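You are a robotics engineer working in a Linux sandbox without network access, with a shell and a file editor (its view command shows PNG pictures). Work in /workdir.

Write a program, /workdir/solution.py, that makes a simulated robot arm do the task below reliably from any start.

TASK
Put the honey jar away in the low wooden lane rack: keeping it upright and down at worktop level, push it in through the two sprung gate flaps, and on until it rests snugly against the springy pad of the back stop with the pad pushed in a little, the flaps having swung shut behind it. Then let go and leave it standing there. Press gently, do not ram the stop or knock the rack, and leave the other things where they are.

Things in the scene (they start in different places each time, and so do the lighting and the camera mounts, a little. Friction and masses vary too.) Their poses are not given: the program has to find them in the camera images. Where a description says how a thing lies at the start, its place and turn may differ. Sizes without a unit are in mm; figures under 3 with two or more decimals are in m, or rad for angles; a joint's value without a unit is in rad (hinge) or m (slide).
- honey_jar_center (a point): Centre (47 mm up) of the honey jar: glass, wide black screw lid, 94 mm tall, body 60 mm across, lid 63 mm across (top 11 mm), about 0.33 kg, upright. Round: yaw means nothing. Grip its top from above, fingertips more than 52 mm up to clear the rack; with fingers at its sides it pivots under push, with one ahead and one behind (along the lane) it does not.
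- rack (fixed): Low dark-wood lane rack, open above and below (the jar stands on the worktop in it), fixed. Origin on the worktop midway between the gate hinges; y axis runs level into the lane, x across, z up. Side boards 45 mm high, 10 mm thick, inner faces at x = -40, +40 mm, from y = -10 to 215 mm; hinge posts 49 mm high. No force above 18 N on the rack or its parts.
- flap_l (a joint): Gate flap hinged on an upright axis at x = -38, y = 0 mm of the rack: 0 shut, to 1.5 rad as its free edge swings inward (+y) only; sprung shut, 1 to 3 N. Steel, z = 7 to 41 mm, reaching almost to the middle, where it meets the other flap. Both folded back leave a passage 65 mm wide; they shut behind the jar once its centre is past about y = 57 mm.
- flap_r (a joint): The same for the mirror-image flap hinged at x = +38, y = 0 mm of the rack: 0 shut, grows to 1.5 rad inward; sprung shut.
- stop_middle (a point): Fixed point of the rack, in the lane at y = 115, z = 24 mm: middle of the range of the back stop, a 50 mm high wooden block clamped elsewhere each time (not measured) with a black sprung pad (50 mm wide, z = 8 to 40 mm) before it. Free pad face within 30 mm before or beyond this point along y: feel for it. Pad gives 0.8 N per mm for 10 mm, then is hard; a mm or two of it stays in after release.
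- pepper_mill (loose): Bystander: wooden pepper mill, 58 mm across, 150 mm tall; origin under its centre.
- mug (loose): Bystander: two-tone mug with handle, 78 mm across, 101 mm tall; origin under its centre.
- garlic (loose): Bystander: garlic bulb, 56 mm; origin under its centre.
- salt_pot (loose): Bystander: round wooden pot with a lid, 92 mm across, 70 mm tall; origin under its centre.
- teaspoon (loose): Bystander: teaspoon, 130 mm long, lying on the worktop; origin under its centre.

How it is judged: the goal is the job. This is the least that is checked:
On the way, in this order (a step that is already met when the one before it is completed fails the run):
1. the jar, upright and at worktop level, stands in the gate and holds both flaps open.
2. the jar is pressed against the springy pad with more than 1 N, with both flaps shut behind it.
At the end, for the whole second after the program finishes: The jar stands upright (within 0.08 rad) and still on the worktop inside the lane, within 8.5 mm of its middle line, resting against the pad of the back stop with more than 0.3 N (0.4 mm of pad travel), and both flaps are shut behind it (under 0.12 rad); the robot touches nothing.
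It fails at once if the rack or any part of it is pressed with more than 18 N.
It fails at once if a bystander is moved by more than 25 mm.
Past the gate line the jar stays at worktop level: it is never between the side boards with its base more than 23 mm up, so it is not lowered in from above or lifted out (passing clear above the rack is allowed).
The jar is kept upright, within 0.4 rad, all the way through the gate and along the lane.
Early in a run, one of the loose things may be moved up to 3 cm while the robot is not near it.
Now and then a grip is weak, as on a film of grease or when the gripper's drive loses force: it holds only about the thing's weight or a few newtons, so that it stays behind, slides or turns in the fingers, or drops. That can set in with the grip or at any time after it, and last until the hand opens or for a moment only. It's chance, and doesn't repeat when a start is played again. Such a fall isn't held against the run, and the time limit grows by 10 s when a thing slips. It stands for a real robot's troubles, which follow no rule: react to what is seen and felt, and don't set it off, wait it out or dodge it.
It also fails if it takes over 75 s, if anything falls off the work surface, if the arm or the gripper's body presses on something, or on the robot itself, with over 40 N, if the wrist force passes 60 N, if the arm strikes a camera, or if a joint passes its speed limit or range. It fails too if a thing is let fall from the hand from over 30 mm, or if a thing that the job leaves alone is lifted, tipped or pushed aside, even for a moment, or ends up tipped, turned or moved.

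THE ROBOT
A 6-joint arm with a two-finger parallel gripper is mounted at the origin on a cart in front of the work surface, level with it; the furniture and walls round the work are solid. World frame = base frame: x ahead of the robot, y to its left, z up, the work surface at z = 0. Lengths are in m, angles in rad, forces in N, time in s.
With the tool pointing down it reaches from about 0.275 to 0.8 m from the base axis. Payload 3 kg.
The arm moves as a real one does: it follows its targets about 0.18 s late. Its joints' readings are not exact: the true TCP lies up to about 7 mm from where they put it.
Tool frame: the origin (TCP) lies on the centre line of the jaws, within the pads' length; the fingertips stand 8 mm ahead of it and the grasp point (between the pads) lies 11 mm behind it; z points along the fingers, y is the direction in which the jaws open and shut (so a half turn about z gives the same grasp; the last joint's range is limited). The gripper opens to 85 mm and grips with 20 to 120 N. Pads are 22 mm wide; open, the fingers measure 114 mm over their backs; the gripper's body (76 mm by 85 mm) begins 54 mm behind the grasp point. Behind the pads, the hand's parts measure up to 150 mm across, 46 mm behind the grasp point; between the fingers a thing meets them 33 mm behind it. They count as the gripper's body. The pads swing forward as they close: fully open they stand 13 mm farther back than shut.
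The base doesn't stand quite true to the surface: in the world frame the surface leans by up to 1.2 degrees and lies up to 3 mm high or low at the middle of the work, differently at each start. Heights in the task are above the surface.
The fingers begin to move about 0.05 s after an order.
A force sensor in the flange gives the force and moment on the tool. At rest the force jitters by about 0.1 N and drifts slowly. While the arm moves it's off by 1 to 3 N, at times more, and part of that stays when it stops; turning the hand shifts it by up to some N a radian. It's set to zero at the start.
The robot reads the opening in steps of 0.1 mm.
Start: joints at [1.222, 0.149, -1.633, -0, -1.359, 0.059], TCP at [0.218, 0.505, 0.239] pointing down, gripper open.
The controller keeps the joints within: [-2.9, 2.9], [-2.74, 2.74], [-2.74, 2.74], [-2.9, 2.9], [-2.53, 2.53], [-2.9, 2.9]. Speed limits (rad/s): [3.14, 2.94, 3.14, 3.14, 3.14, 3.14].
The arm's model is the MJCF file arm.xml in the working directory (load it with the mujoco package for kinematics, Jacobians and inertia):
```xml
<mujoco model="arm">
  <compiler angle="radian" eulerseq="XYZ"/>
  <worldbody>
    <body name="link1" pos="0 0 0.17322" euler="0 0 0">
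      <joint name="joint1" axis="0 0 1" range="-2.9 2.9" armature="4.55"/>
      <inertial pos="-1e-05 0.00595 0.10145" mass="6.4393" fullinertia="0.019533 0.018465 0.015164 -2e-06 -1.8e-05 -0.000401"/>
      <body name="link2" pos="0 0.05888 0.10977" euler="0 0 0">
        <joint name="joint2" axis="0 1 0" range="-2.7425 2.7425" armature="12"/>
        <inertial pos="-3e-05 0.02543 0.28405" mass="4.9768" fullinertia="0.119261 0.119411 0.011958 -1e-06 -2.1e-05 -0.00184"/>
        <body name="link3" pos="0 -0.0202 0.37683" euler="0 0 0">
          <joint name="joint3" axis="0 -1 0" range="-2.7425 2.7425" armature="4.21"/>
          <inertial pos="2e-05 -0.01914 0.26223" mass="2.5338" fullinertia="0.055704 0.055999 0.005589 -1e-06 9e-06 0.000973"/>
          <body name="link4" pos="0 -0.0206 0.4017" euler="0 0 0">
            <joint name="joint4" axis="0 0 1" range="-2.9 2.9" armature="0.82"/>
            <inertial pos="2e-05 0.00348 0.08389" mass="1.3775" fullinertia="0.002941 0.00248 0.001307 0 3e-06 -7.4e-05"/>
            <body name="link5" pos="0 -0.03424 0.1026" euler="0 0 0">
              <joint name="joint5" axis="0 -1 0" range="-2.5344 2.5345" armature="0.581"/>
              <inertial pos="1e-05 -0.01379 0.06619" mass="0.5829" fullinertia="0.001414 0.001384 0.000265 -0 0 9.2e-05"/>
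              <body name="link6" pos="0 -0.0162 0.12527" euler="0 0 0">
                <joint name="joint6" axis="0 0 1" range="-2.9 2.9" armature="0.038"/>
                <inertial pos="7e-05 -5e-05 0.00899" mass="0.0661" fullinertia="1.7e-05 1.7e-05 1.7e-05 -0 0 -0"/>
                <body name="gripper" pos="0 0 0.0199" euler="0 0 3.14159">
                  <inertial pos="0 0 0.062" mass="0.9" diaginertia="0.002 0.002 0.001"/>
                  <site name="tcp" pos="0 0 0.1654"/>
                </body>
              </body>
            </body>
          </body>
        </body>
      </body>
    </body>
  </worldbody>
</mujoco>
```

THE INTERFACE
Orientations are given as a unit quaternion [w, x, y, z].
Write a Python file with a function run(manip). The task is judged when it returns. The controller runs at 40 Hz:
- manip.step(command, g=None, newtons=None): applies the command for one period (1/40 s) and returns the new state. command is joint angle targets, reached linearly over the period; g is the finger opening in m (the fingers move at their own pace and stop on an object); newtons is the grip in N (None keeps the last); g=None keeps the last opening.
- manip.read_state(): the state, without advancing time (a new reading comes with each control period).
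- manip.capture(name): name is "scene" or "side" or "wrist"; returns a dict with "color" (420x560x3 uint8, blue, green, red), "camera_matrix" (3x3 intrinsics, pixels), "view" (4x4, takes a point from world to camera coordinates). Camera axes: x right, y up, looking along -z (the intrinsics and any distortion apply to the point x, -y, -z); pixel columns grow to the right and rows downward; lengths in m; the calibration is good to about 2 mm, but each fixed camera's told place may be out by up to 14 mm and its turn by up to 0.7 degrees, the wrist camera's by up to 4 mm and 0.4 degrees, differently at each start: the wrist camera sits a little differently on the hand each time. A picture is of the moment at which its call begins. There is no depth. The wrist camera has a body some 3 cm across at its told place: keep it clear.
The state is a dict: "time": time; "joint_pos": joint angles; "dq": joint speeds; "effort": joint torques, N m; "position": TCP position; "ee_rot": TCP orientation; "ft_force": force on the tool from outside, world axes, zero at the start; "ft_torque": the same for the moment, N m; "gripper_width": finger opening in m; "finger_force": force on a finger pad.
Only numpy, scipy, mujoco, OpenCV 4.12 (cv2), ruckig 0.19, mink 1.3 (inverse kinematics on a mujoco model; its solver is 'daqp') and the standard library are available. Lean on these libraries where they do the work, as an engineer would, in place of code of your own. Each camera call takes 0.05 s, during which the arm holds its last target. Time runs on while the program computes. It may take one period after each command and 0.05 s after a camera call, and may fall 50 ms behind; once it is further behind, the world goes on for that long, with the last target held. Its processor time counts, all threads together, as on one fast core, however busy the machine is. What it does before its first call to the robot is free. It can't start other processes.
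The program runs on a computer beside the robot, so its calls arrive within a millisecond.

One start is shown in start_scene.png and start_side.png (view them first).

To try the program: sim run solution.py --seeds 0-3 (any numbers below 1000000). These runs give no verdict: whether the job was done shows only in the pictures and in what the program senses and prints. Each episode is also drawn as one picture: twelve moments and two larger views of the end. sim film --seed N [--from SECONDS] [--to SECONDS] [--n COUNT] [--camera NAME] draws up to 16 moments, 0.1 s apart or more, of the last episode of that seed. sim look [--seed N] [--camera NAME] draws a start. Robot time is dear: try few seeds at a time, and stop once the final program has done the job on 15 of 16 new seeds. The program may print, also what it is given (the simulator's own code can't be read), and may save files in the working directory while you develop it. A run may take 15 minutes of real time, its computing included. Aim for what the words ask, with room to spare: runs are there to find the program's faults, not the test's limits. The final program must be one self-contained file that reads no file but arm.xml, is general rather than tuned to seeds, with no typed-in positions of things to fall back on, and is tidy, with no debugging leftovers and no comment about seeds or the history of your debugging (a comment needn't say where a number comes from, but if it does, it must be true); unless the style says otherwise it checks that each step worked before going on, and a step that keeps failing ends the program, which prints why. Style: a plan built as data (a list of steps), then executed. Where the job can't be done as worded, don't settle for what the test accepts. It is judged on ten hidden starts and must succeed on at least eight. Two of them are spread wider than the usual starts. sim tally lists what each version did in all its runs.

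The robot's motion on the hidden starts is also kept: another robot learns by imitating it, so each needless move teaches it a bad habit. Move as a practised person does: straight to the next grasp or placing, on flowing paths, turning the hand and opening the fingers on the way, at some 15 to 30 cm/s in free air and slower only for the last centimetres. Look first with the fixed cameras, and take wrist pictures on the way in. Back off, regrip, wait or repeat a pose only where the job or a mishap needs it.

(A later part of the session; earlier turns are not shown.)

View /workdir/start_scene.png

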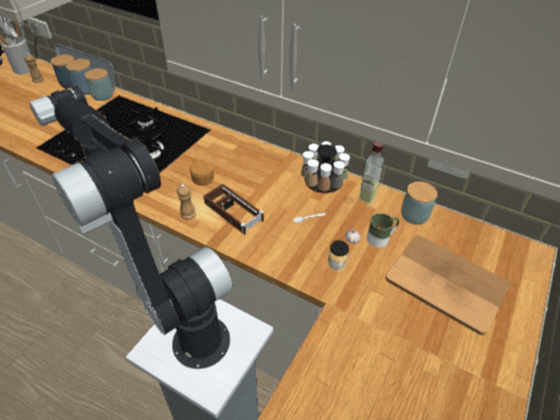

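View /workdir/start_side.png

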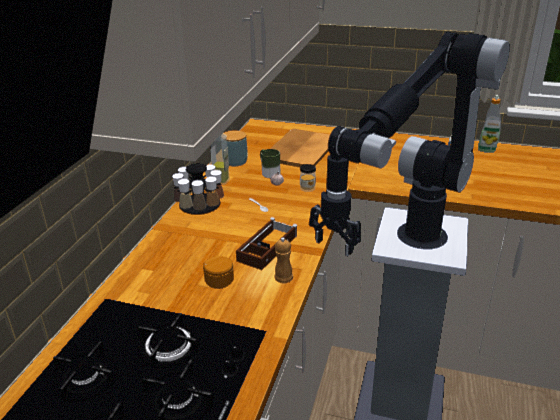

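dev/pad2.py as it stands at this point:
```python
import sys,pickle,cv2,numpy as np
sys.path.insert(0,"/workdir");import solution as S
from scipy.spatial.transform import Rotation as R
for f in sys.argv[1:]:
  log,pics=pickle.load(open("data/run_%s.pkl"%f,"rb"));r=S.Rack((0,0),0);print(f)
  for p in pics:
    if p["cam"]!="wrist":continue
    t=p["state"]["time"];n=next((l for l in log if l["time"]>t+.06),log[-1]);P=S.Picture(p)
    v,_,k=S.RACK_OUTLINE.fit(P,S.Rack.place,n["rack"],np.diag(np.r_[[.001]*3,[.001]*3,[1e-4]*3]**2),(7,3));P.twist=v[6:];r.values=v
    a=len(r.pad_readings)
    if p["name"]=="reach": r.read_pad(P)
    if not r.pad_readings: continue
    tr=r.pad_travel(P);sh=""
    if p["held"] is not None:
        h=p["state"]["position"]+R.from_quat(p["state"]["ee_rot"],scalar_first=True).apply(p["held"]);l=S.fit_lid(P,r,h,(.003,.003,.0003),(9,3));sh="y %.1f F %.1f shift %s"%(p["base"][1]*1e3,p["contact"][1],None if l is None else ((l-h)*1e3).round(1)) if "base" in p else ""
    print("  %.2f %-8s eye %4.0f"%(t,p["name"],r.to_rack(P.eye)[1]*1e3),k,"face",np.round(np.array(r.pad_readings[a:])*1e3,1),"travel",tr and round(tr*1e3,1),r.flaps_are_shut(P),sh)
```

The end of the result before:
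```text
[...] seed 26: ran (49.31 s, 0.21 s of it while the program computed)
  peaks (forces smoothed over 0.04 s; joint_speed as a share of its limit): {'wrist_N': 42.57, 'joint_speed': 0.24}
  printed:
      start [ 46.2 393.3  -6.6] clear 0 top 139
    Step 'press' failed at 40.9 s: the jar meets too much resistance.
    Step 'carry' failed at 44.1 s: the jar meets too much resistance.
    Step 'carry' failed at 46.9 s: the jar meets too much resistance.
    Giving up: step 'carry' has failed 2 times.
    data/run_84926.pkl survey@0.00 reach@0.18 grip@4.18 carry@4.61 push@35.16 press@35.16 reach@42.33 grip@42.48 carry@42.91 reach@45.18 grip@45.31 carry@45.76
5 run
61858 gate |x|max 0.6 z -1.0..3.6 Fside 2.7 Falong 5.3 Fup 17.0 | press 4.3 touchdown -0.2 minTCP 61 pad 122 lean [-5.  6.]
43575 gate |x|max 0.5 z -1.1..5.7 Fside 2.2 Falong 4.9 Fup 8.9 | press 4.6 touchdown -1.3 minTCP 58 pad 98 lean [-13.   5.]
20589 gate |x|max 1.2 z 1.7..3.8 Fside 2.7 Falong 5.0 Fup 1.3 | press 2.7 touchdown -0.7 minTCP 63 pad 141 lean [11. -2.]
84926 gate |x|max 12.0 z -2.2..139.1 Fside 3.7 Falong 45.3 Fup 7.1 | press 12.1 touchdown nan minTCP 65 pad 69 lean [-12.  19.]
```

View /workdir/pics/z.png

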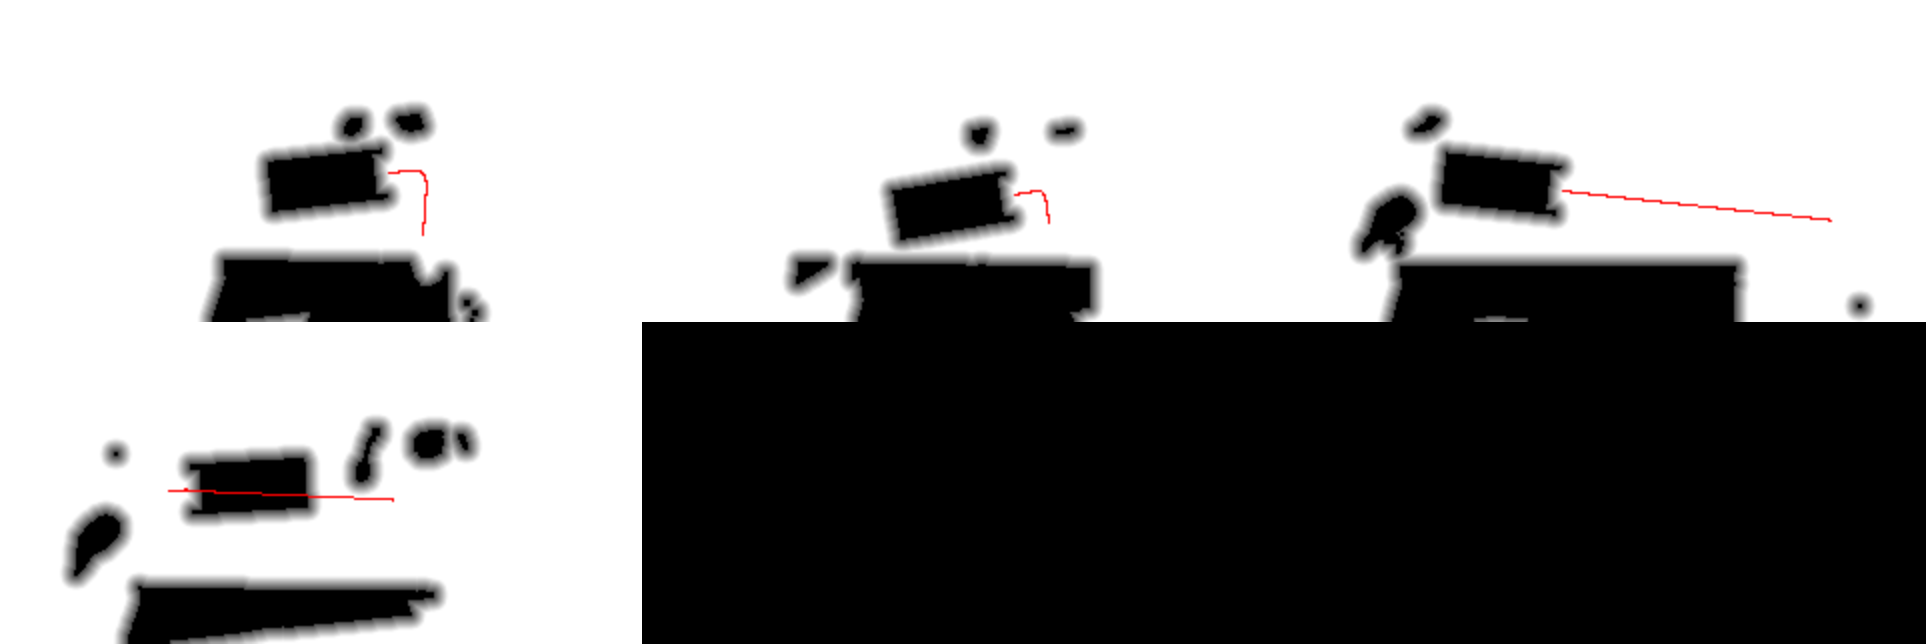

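```bash
cd /workdir; ls -t pics | head -8; sim film --seed 21 --from 2.2 --to 3.77 --n 6 --camera side; sim film --seed 21 --from 2.2 --to 3.77 --n 6 --camera scene;  python dev/pad2.py 61858 43575 | grep -v "carry\|grip"; python dev/show.py 84926 0 4 999;cp pics/z.png pics/y.png; python dev/show.py 43575 0 12 9999
```

View /workdir/pics/y.png

View /workdir/pics/z.png

```text
z.png
film_27_44.png
film_27_43.png
film_27_27.png
film_27_26.png
film_27_21.png
part_1_7.png
film_22_7.png
picture: /workdir/pics/part_2_21.png
picture: /workdir/pics/part_3_21.png
61858
  2.17 reach    eye  199 63 face [122.8] travel -0.9 False 
  2.55 reach    eye   94 76 face [122.4] travel -0.7 True 
  2.92 reach    eye   -3 61 face [120.9] travel None True 
  3.30 reach    eye  -79 16 face [] travel None True 
  3.67 reach    eye  -99 15 face [] travel None False 
  4.05 reach    eye  -92 15 face [] travel None False 
  6.67 push     eye  -55 23 face [] travel None False y -38.7 F -0.2 shift [-0.1  0.1 -0.5]
  7.05 push     eye  -33 25 face [] travel None False y -16.5 F -2.8 shift [-0.2  0.  -0.6]
  7.42 push     eye  -10 27 face [] travel None False y 6.2 F -2.4 shift [-0.1  0.  -0.5]
  7.80 push     eye   13 29 face [] travel -2.7 False y 28.9 F -4.0 shift [-0.2  0.1 -0.6]
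  8.18 push     eye   35 30 face [] travel -2.2 False y 51.5 F 1.1 shift [-0.2  0.  -0.6]
  8.57 push     eye   59 37 face [] travel -1.9 True y 75.1 F -0.4 shift [-0.3  0.1 -0.6]
  8.95 push     eye   73 43 face [] travel -1.1 True y 89.0 F -1.2 shift [-0.3  0.  -0.6]
  9.30 press    eye   77 44 face [] travel 2.9 True y 93.7 F -4.3 shift [-0.3 -0.  -0.6]
  11.50 let go   eye   78 44 face [] travel -1.3 True 
  12.50 withdraw eye   77 80 face [] travel -1.3 True 
  12.93 withdraw eye   77 81 face [] travel -1.3 True 
  13.32 reach    eye   77 80 face [] travel -1.3 True 
  13.70 reach    eye   79 62 face [] travel -1.3 True 
  14.82 press    eye   74 37 face [] travel -1.3 True y 89.4 F 0.3 shift [ 0.1 -0.   0.2]
  15.20 press    eye   74 37 face [] travel -1.4 True y 89.6 F -0.7 shift [ 0.1 -0.   0.2]
  15.57 press    eye   73 37 face [] travel -1.4 True y 89.6 F -1.0 shift [ 0.1 -0.   0.2]
  15.95 press    eye   73 37 face [] travel -1.4 True y 89.6 F -0.7 shift [ 0.1 -0.   0.2]
  16.32 press    eye   73 37 face [] travel -1.4 True y 89.5 F -1.0 shift [ 0.1 -0.   0.2]
  16.70 press    eye   73 37 face [] travel -1.4 True y 89.6 F -1.0 shift [ 0.1 -0.   0.2]
  17.07 press    eye   73 37 face [] travel -1.4 True y 89.5 F -0.8 shift [ 0.1 -0.   0.2]
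  17.45 press    eye   73 37 face [] travel -1.4 True y 89.5 F -0.9 shift [ 0.1 -0.   0.2]
  17.82 press    eye   73 37 face [] travel -1.4 True y 89.5 F -0.8 shift [ 0.1 -0.   0.2]
  18.20 press    eye   74 38 face [] travel -1.3 True y 89.8 F -2.1 shift [ 0.2 -0.1 -0. ]
  18.57 press    eye   78 43 face [] travel 2.5 True y 93.8 F -4.2 shift [ 0.2 -0.1 -0. ]
  20.90 let go   eye   79 43 face [] travel -1.1 True 
  21.90 withdraw eye   79 80 face [] travel -1.2 True 
43575
  2.14 reach    eye  183 72 face [98.3] travel -0.6 True 
  2.54 reach    eye   70 80 face [97.4] travel -0.4 True 
  2.92 reach    eye  -31 61 face [97.9] travel -0.9 True 
  3.29 reach    eye -101 43 face [95.1] travel None True 
  3.67 reach    eye  -69 15 face [] travel None True 
  4.04 reach    eye  -43 18 face [] travel None True 
  4.42 reach    eye  -28 20 face [] travel None False 
  4.79 reach    eye  -62 22 face [] travel None True 
  5.17 reach    eye  -94 23 face [] travel None True 
  7.54 push     eye  -56 23 face [] travel None False y -36.0 F -0.6 shift [ 0.3 -0.   0.2]
  7.92 push     eye  -33 24 face [] travel None False y -13.8 F -4.5 shift [ 0.3 -0.   0.1]
  8.29 push     eye  -11 25 face [] travel None False y 8.9 F -4.4 shift [ 0.2 -0.   0. ]
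  8.69 push     eye   13 28 face [] travel None False y 32.9 F -1.8 shift [ 0.2 -0.1  0.1]
  9.09 push     eye   36 32 face [] travel None False y 56.2 F 2.3 shift [0.3 0.  0.1]
  9.47 press    eye   47 36 face [] travel 0.6 True y 66.2 F -2.9 shift [ 0.2 -0.1  0.1]
  9.72 press    eye   50 38 face [] travel 3.7 True y 69.5 F -4.7 shift [ 0.2 -0.2  0.1]
  11.97 let go   eye   50 34 face [] travel -1.3 True 
  12.42 let go   eye   51 34 face [] travel -2.2 True 
  13.64 push     eye   44 34 face [] travel -2.1 True y 63.5 F -0.4 shift [ 0.  -0.  -0.2]
  14.04 press    eye   49 38 face [] travel 2.7 True y 68.8 F -4.1 shift [-0.1  0.  -0.3]
  14.19 press    eye   50 38 face [] travel 3.5 True y 69.5 F -4.6 shift [-0.1 -0.  -0.4]
  16.94 let go   eye   51 33 face [] travel -2.1 True 
  17.39 let go   eye   51 33 face [] travel -2.1 True 
0.21 reach   [218.0 504.7 238.7] w85.4 ff0 err [-0.0  0.0 -0.0] [ 0.1 -0.1  0.3]
pic 1.86 [ 508.4  249.1   -3.9 3205.3   -1.4   16.6   -2.9    0.4    0.4] lid [ 476.0 -124.0   94.0] held None [68.3]
pic 2.26 [ 507.3  249.9   -4.5 3200.6   -4.9   14.6   -2.5    3.0   -5.3] lid [ 476.0 -124.0   94.0] held None [69.4]
pic 2.66 [ 507.2  249.9   -4.4 3201.1   -6.6   14.3   -2.4    2.0   -5.5] lid [ 476.0 -124.0   94.0] held None [69.4]
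pic 3.03 [ 507.4  250.2   -4.4 3201.2   -4.6   13.7   -2.7    2.8   -4.9] lid [ 484.8 -148.5   79.5] held None [69.4]
pic 3.41 [ 507.4  250.2   -4.4 3201.2   -4.6   13.7   -2.7    2.8   -4.9] lid [ 487.9 -144.6   84.5] held None [69.4]
0.17 reach   [218.0 504.7 238.7] w85.4 ff0 err [-0.0  0.0  0.0] [-0.1 -0.0  0.2]
pic 2.14 [451.1 -92.3  -0.8 183.5 -10.5   1.3   0.1   2.8   0.1] lid [ 432.0 -192.0   94.0] held None [98.3]
pic 2.54 [448.9 -91.6  -0.9 176.9 -13.7   1.2  -0.2   6.1  -6.6] lid [ 432.0 -192.0   94.0] held None [97.5]
pic 2.92 [448.6 -91.3  -0.9 176.0 -13.8   1.6  -0.2   6.2  -7.3] lid [332.1 -80.7  94.6] held None [97.8]
pic 3.29 [448.8 -89.5  -1.0 175.4 -12.5   1.6  -1.0   7.8  -7.4] lid [ 330.6 -125.9   91.9] held None [98.4]
pic 3.67 [448.2 -88.7  -1.0 174.9 -11.9   4.4  -0.3   8.9  -7.3] lid [ 329.5 -111.9   96.1] held None [98.4]
pic 4.04 [447.7 -84.9  -0.3 171.4  -9.2   6.3   0.7  13.1  -9.7] lid [ 395.4 -170.3   91.4] held None [98.4]
pic 4.42 [448.6 -85.3  -0.1 171.2 -10.4   6.1   0.7  13.1 -10.4] lid [ 397.0 -170.3   92.4] held None [98.4]
pic 4.79 [449.2 -85.2  -0.7 171.6  -9.9   6.4   0.5  13.2  -9.8] lid [ 396.1 -171.5   89.0] held None [98.4]
pic 5.17 [449.2 -85.0  -0.5 172.0 -10.6   6.0   0.4  13.1  -9.7] lid [ 397.0 -170.2   92.4] held None [98.4]
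pic 6.02 [449.2 -85.0  -0.5 172.0 -10.6   6.0   0.4  13.1  -9.7] lid [ 397.0 -170.2   92.4] held [ -0.9  -4.8 -26.4] [98.4]
pic 6.42 [448.8 -84.3  -0.1 172.1  -9.9   6.8   1.0  14.2  -9.2] lid [ 397.0 -170.2   92.4] held [ -0.9  -4.8 -26.4] [98.4]
pic 6.79 [449.6 -84.1   0.6 173.3 -11.0   5.3  -0.3  13.3  -8.6] lid [ 397.0 -170.2   92.4] held [ -0.9  -4.8 -26.4] [98.4]
pic 7.17 [449.0 -83.9   0.7 174.0 -10.7   5.6  -0.0  13.5  -7.8] lid [ 397.0 -170.2   92.4] held [ -0.9  -4.8 -26.4] [98.4]
pic 7.54 [448.5 -84.0   0.7 174.4 -10.8   5.8   0.3  13.4  -7.4] lid [ 397.0 -170.2   92.4] held [ -0.9  -4.8 -26.4] [98.4]
pic 7.92 [448.5 -84.0   0.9 174.6 -10.7   5.7   0.3  13.6  -7.3] lid [ 397.0 -170.2   92.4] held [ -0.9  -4.8 -26.4] [98.4]
pic 8.29 [448.5 -84.1   1.0 174.8 -10.8   5.7   0.2  13.7  -7.3] lid [ 397.0 -170.2   92.4] held [ -0.9  -4.8 -26.4] [98.4]
pic 8.69 [448.3 -84.1   0.7 175.2 -12.0   5.4   0.3  13.3  -7.2] lid [ 397.0 -170.2   92.4] held [ -0.9  -4.8 -26.4] [98.4]
pic 9.09 [448.2 -84.4   0.4 175.6 -13.2   5.2   0.4  13.0  -7.2] lid [ 397.0 -170.2   92.4] held [ -0.9  -4.8 -26.4] [98.4]
pic 9.47 [448.2 -84.7   0.3 175.7 -13.6   5.1   0.4  12.9  -7.3] lid [ 397.0 -170.2   92.4] held [ -0.9  -4.8 -26.4] [98.4]
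pic 9.72 [448.2 -85.0   0.2 175.7 -13.4   5.1   0.4  12.7  -7.3] lid [ 397.0 -170.2   92.4] held [ -0.9  -4.8 -26.4] [98.4]
pic 11.97 [448.1 -85.1   0.1 175.7 -13.1   5.3   0.5  12.6  -7.3] lid [436.7 -14.7  95.7] held None [98.4]
```

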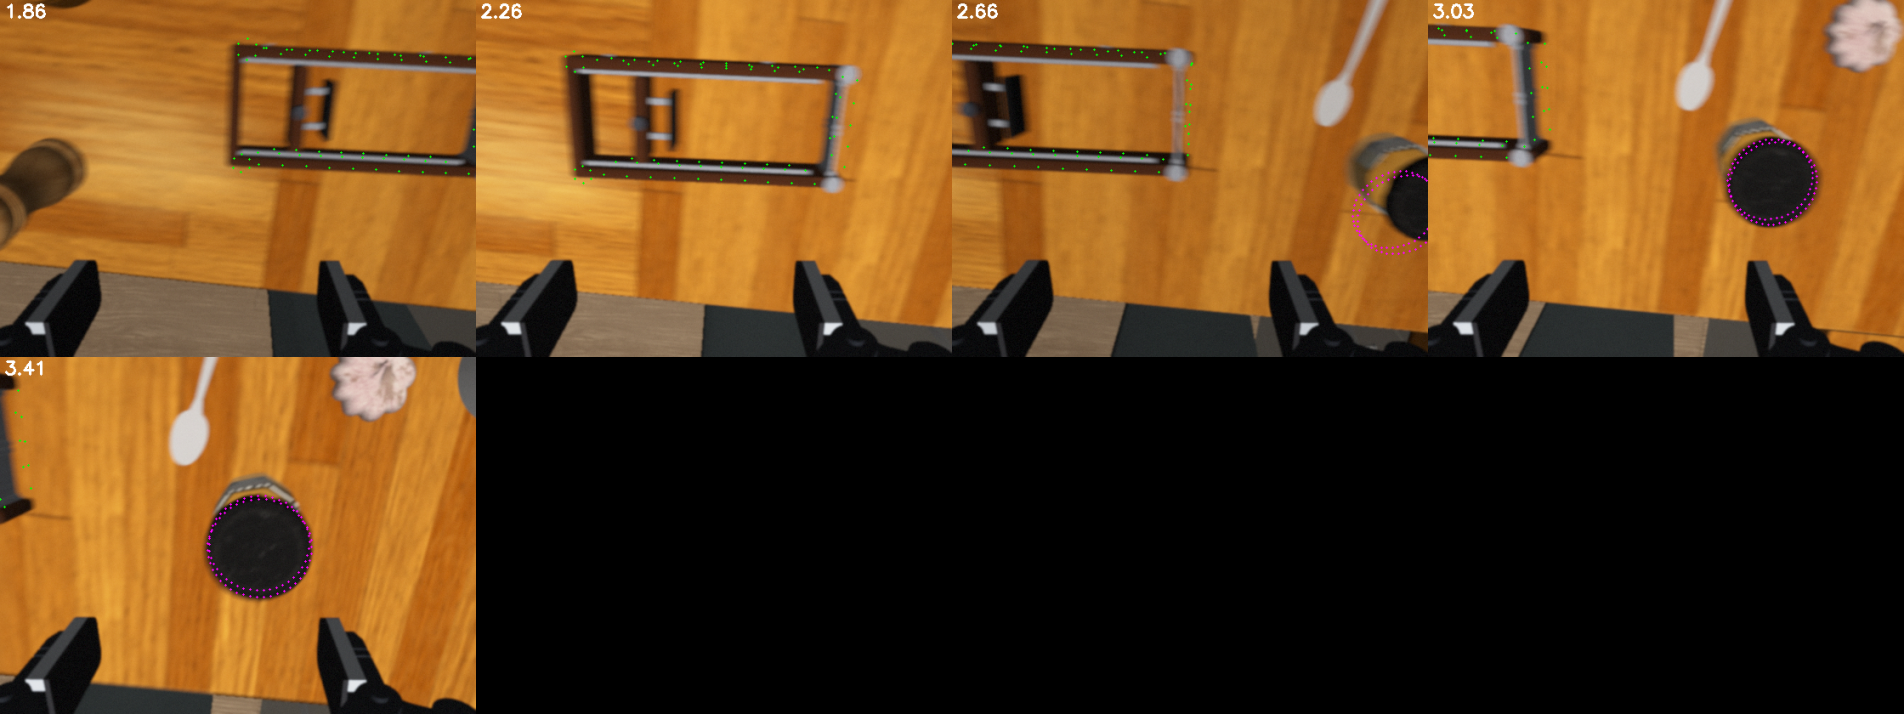

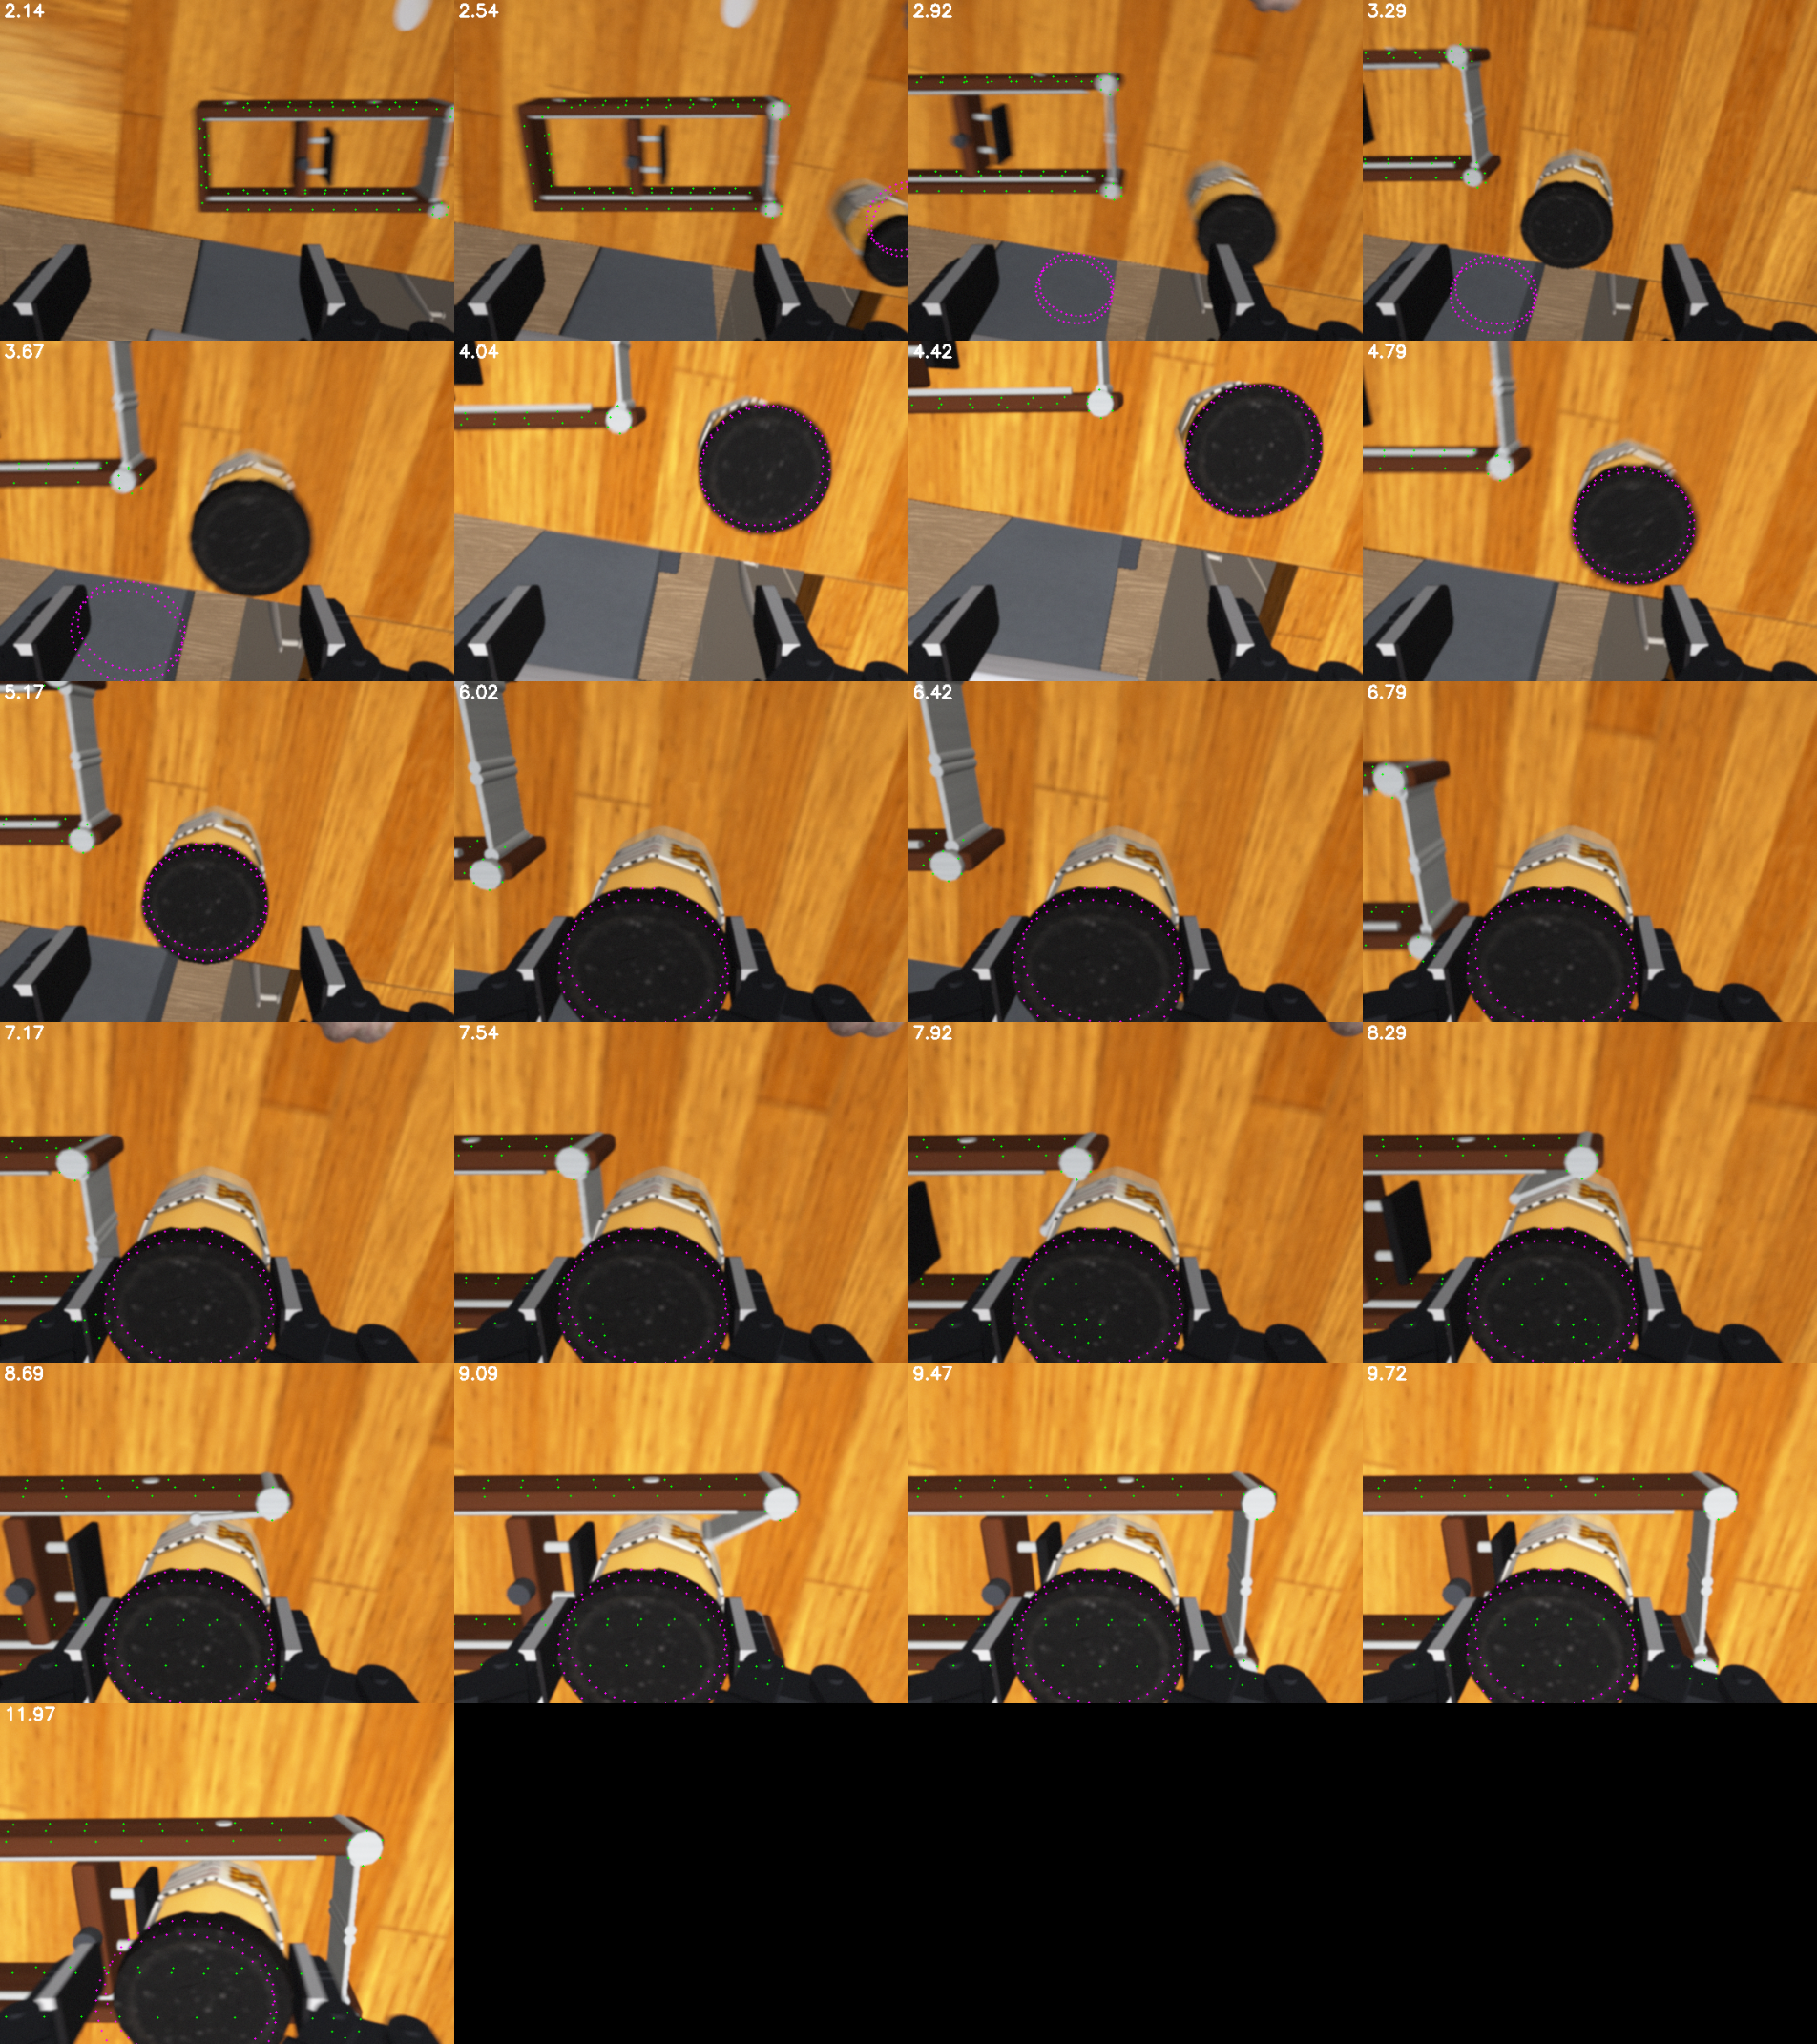

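View /workdir/pics/part_2_21.png

View /workdir/pics/part_3_21.png

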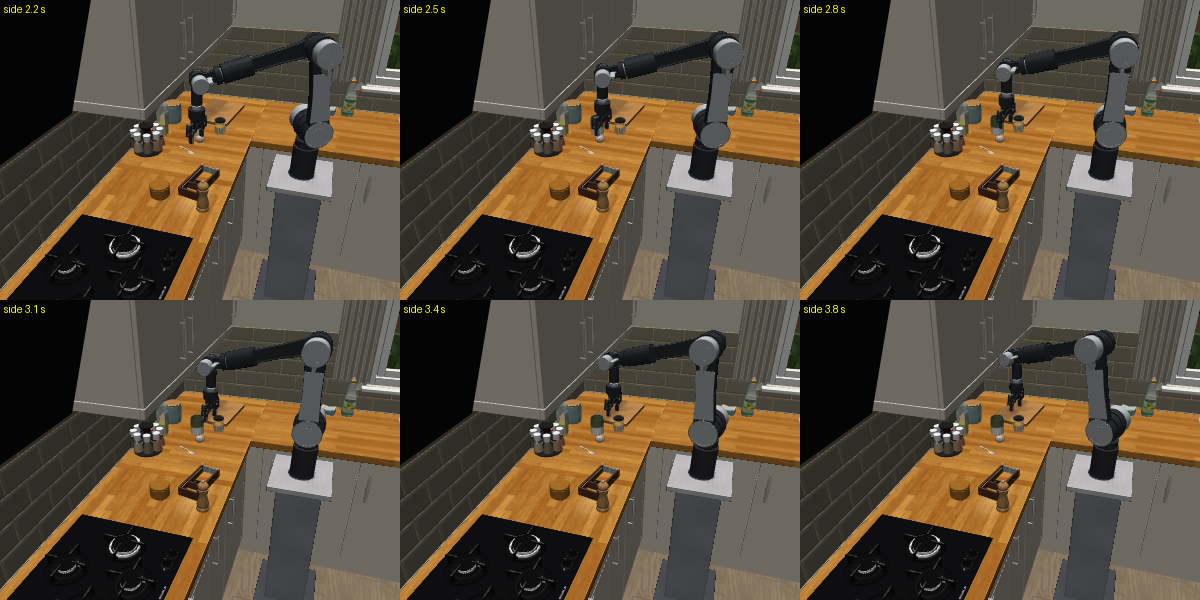

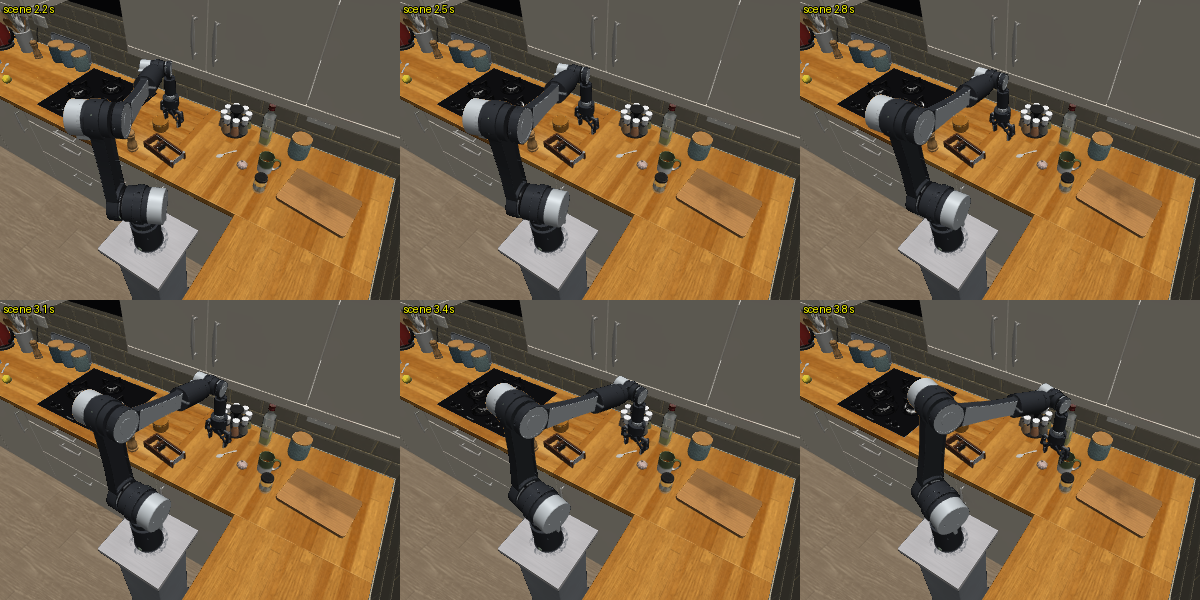

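```bash
cd /workdir; python - <<'E'
import pickle,cv2,numpy as np
d=pickle.load(open("data/start_14662.pkl","rb"))
cv2.imwrite("pics/z.png",np.vstack([cv2.resize((255*(d[n]["color"][:230]/255.)**.7).astype(np.uint8),None,fx=3,fy=3,interpolation=cv2.INTER_CUBIC) for n in("scene","side")]))
E
```

View /workdir/pics/z.png

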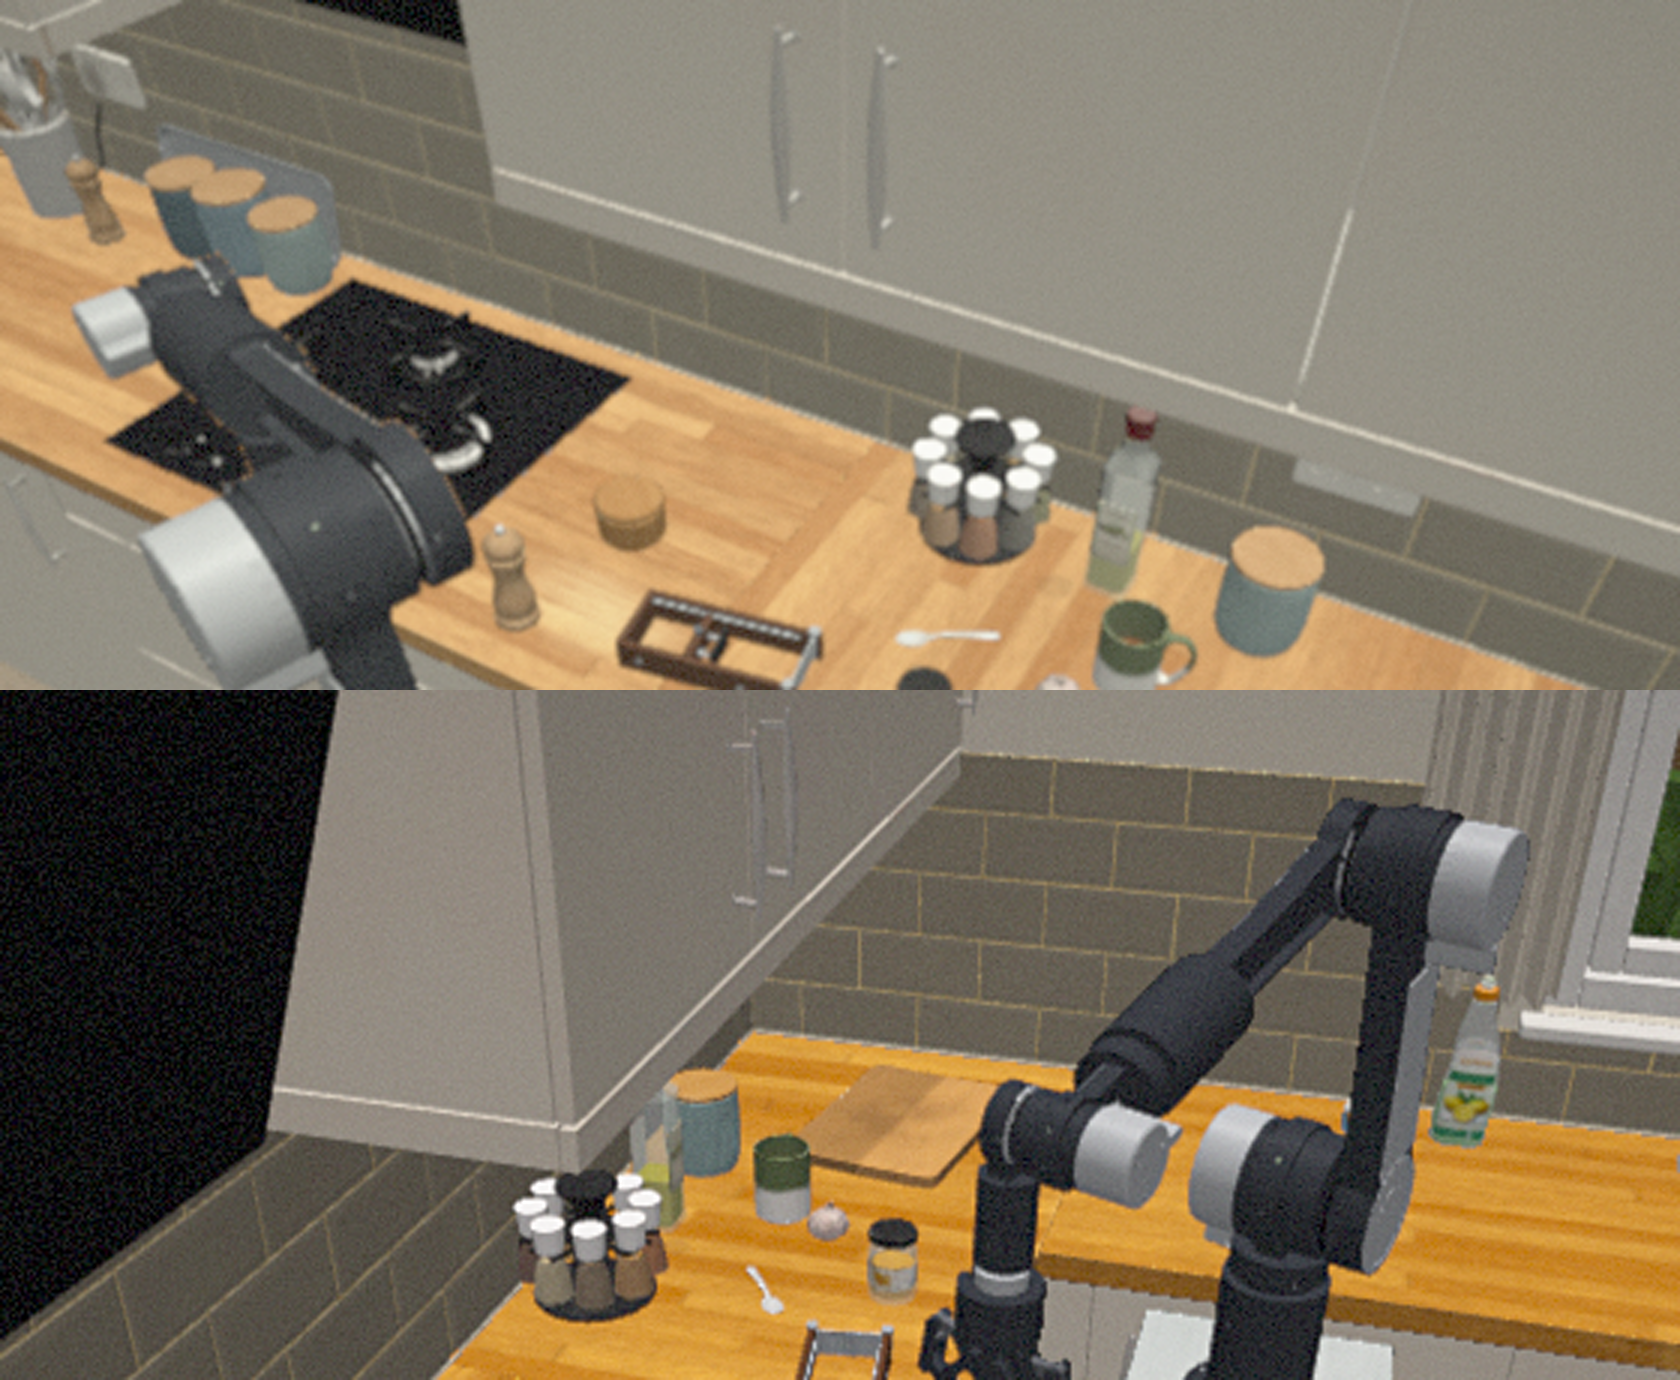

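```bash
cd /workdir; python - <<'E'
import pickle,numpy as np,mujoco
np.set_printoptions(precision=3,suppress=True)
d=pickle.load(open("data/start_14662.pkl","rb"))
def ray(n,u,v):
    c=d[n];T=np.linalg.inv(c["view"]);r=T[:3,:3]@((np.linalg.inv(c["camera_matrix"])@[u/3-.33,v/3-.33,1])*[1,-1,-1]);return T[:3,3],r/np.linalg.norm(r)
def tri(a,b):
    A=0;B=0
    for o,r in(ray("scene",*a),ray("side",b[0],b[1]-690)): M=np.eye(3)-np.outer(r,r);A=A+M;B=B+M@o
    return np.linalg.solve(A,B)
print("corner bottom",tri((497,203),(580,1168)),"line",tri((495,171),(576,1130)))
print("handle",tri((785,222),(757,920)),tri((876,250),(790,890)))
m=mujoco.MjModel.from_xml_path("arm.xml");D=mujoco.MjData(m);D.qpos[:]=d["state"]["joint_pos"];mujoco.mj_kinematics(m,D)
cap=tri((92,338),(1140,1168));b=m.body("link5").id
print("cap",cap,"link5",D.xpos[b],"rel link4",D.xmat[b-1].reshape(3,3).T@(cap-D.xpos[b]),"tcp",D.site_xpos[0])
o,r=ray("side",1140,1168-690);print("cap radius ~",(1205-1128)/3/2/575*np.linalg.norm(cap-o))
o,r=ray("scene",1660,565);print(o+r*(tri((497,203),(580,1168))[2]-o[2])/r[2])
E
```

```text
corner bottom [0.583 0.516 0.461] line [0.587 0.513 0.496]
handle [0.56  0.119 0.556] [0.557 0.018 0.557]
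cap [0.107 0.551 0.555] link5 [0.203 0.511 0.549] rel link4 [-0.007  0.104  0.004] tcp [0.218 0.505 0.239]
cap radius ~ 0.029420117861825155
[ 0.588 -0.691  0.461]
```

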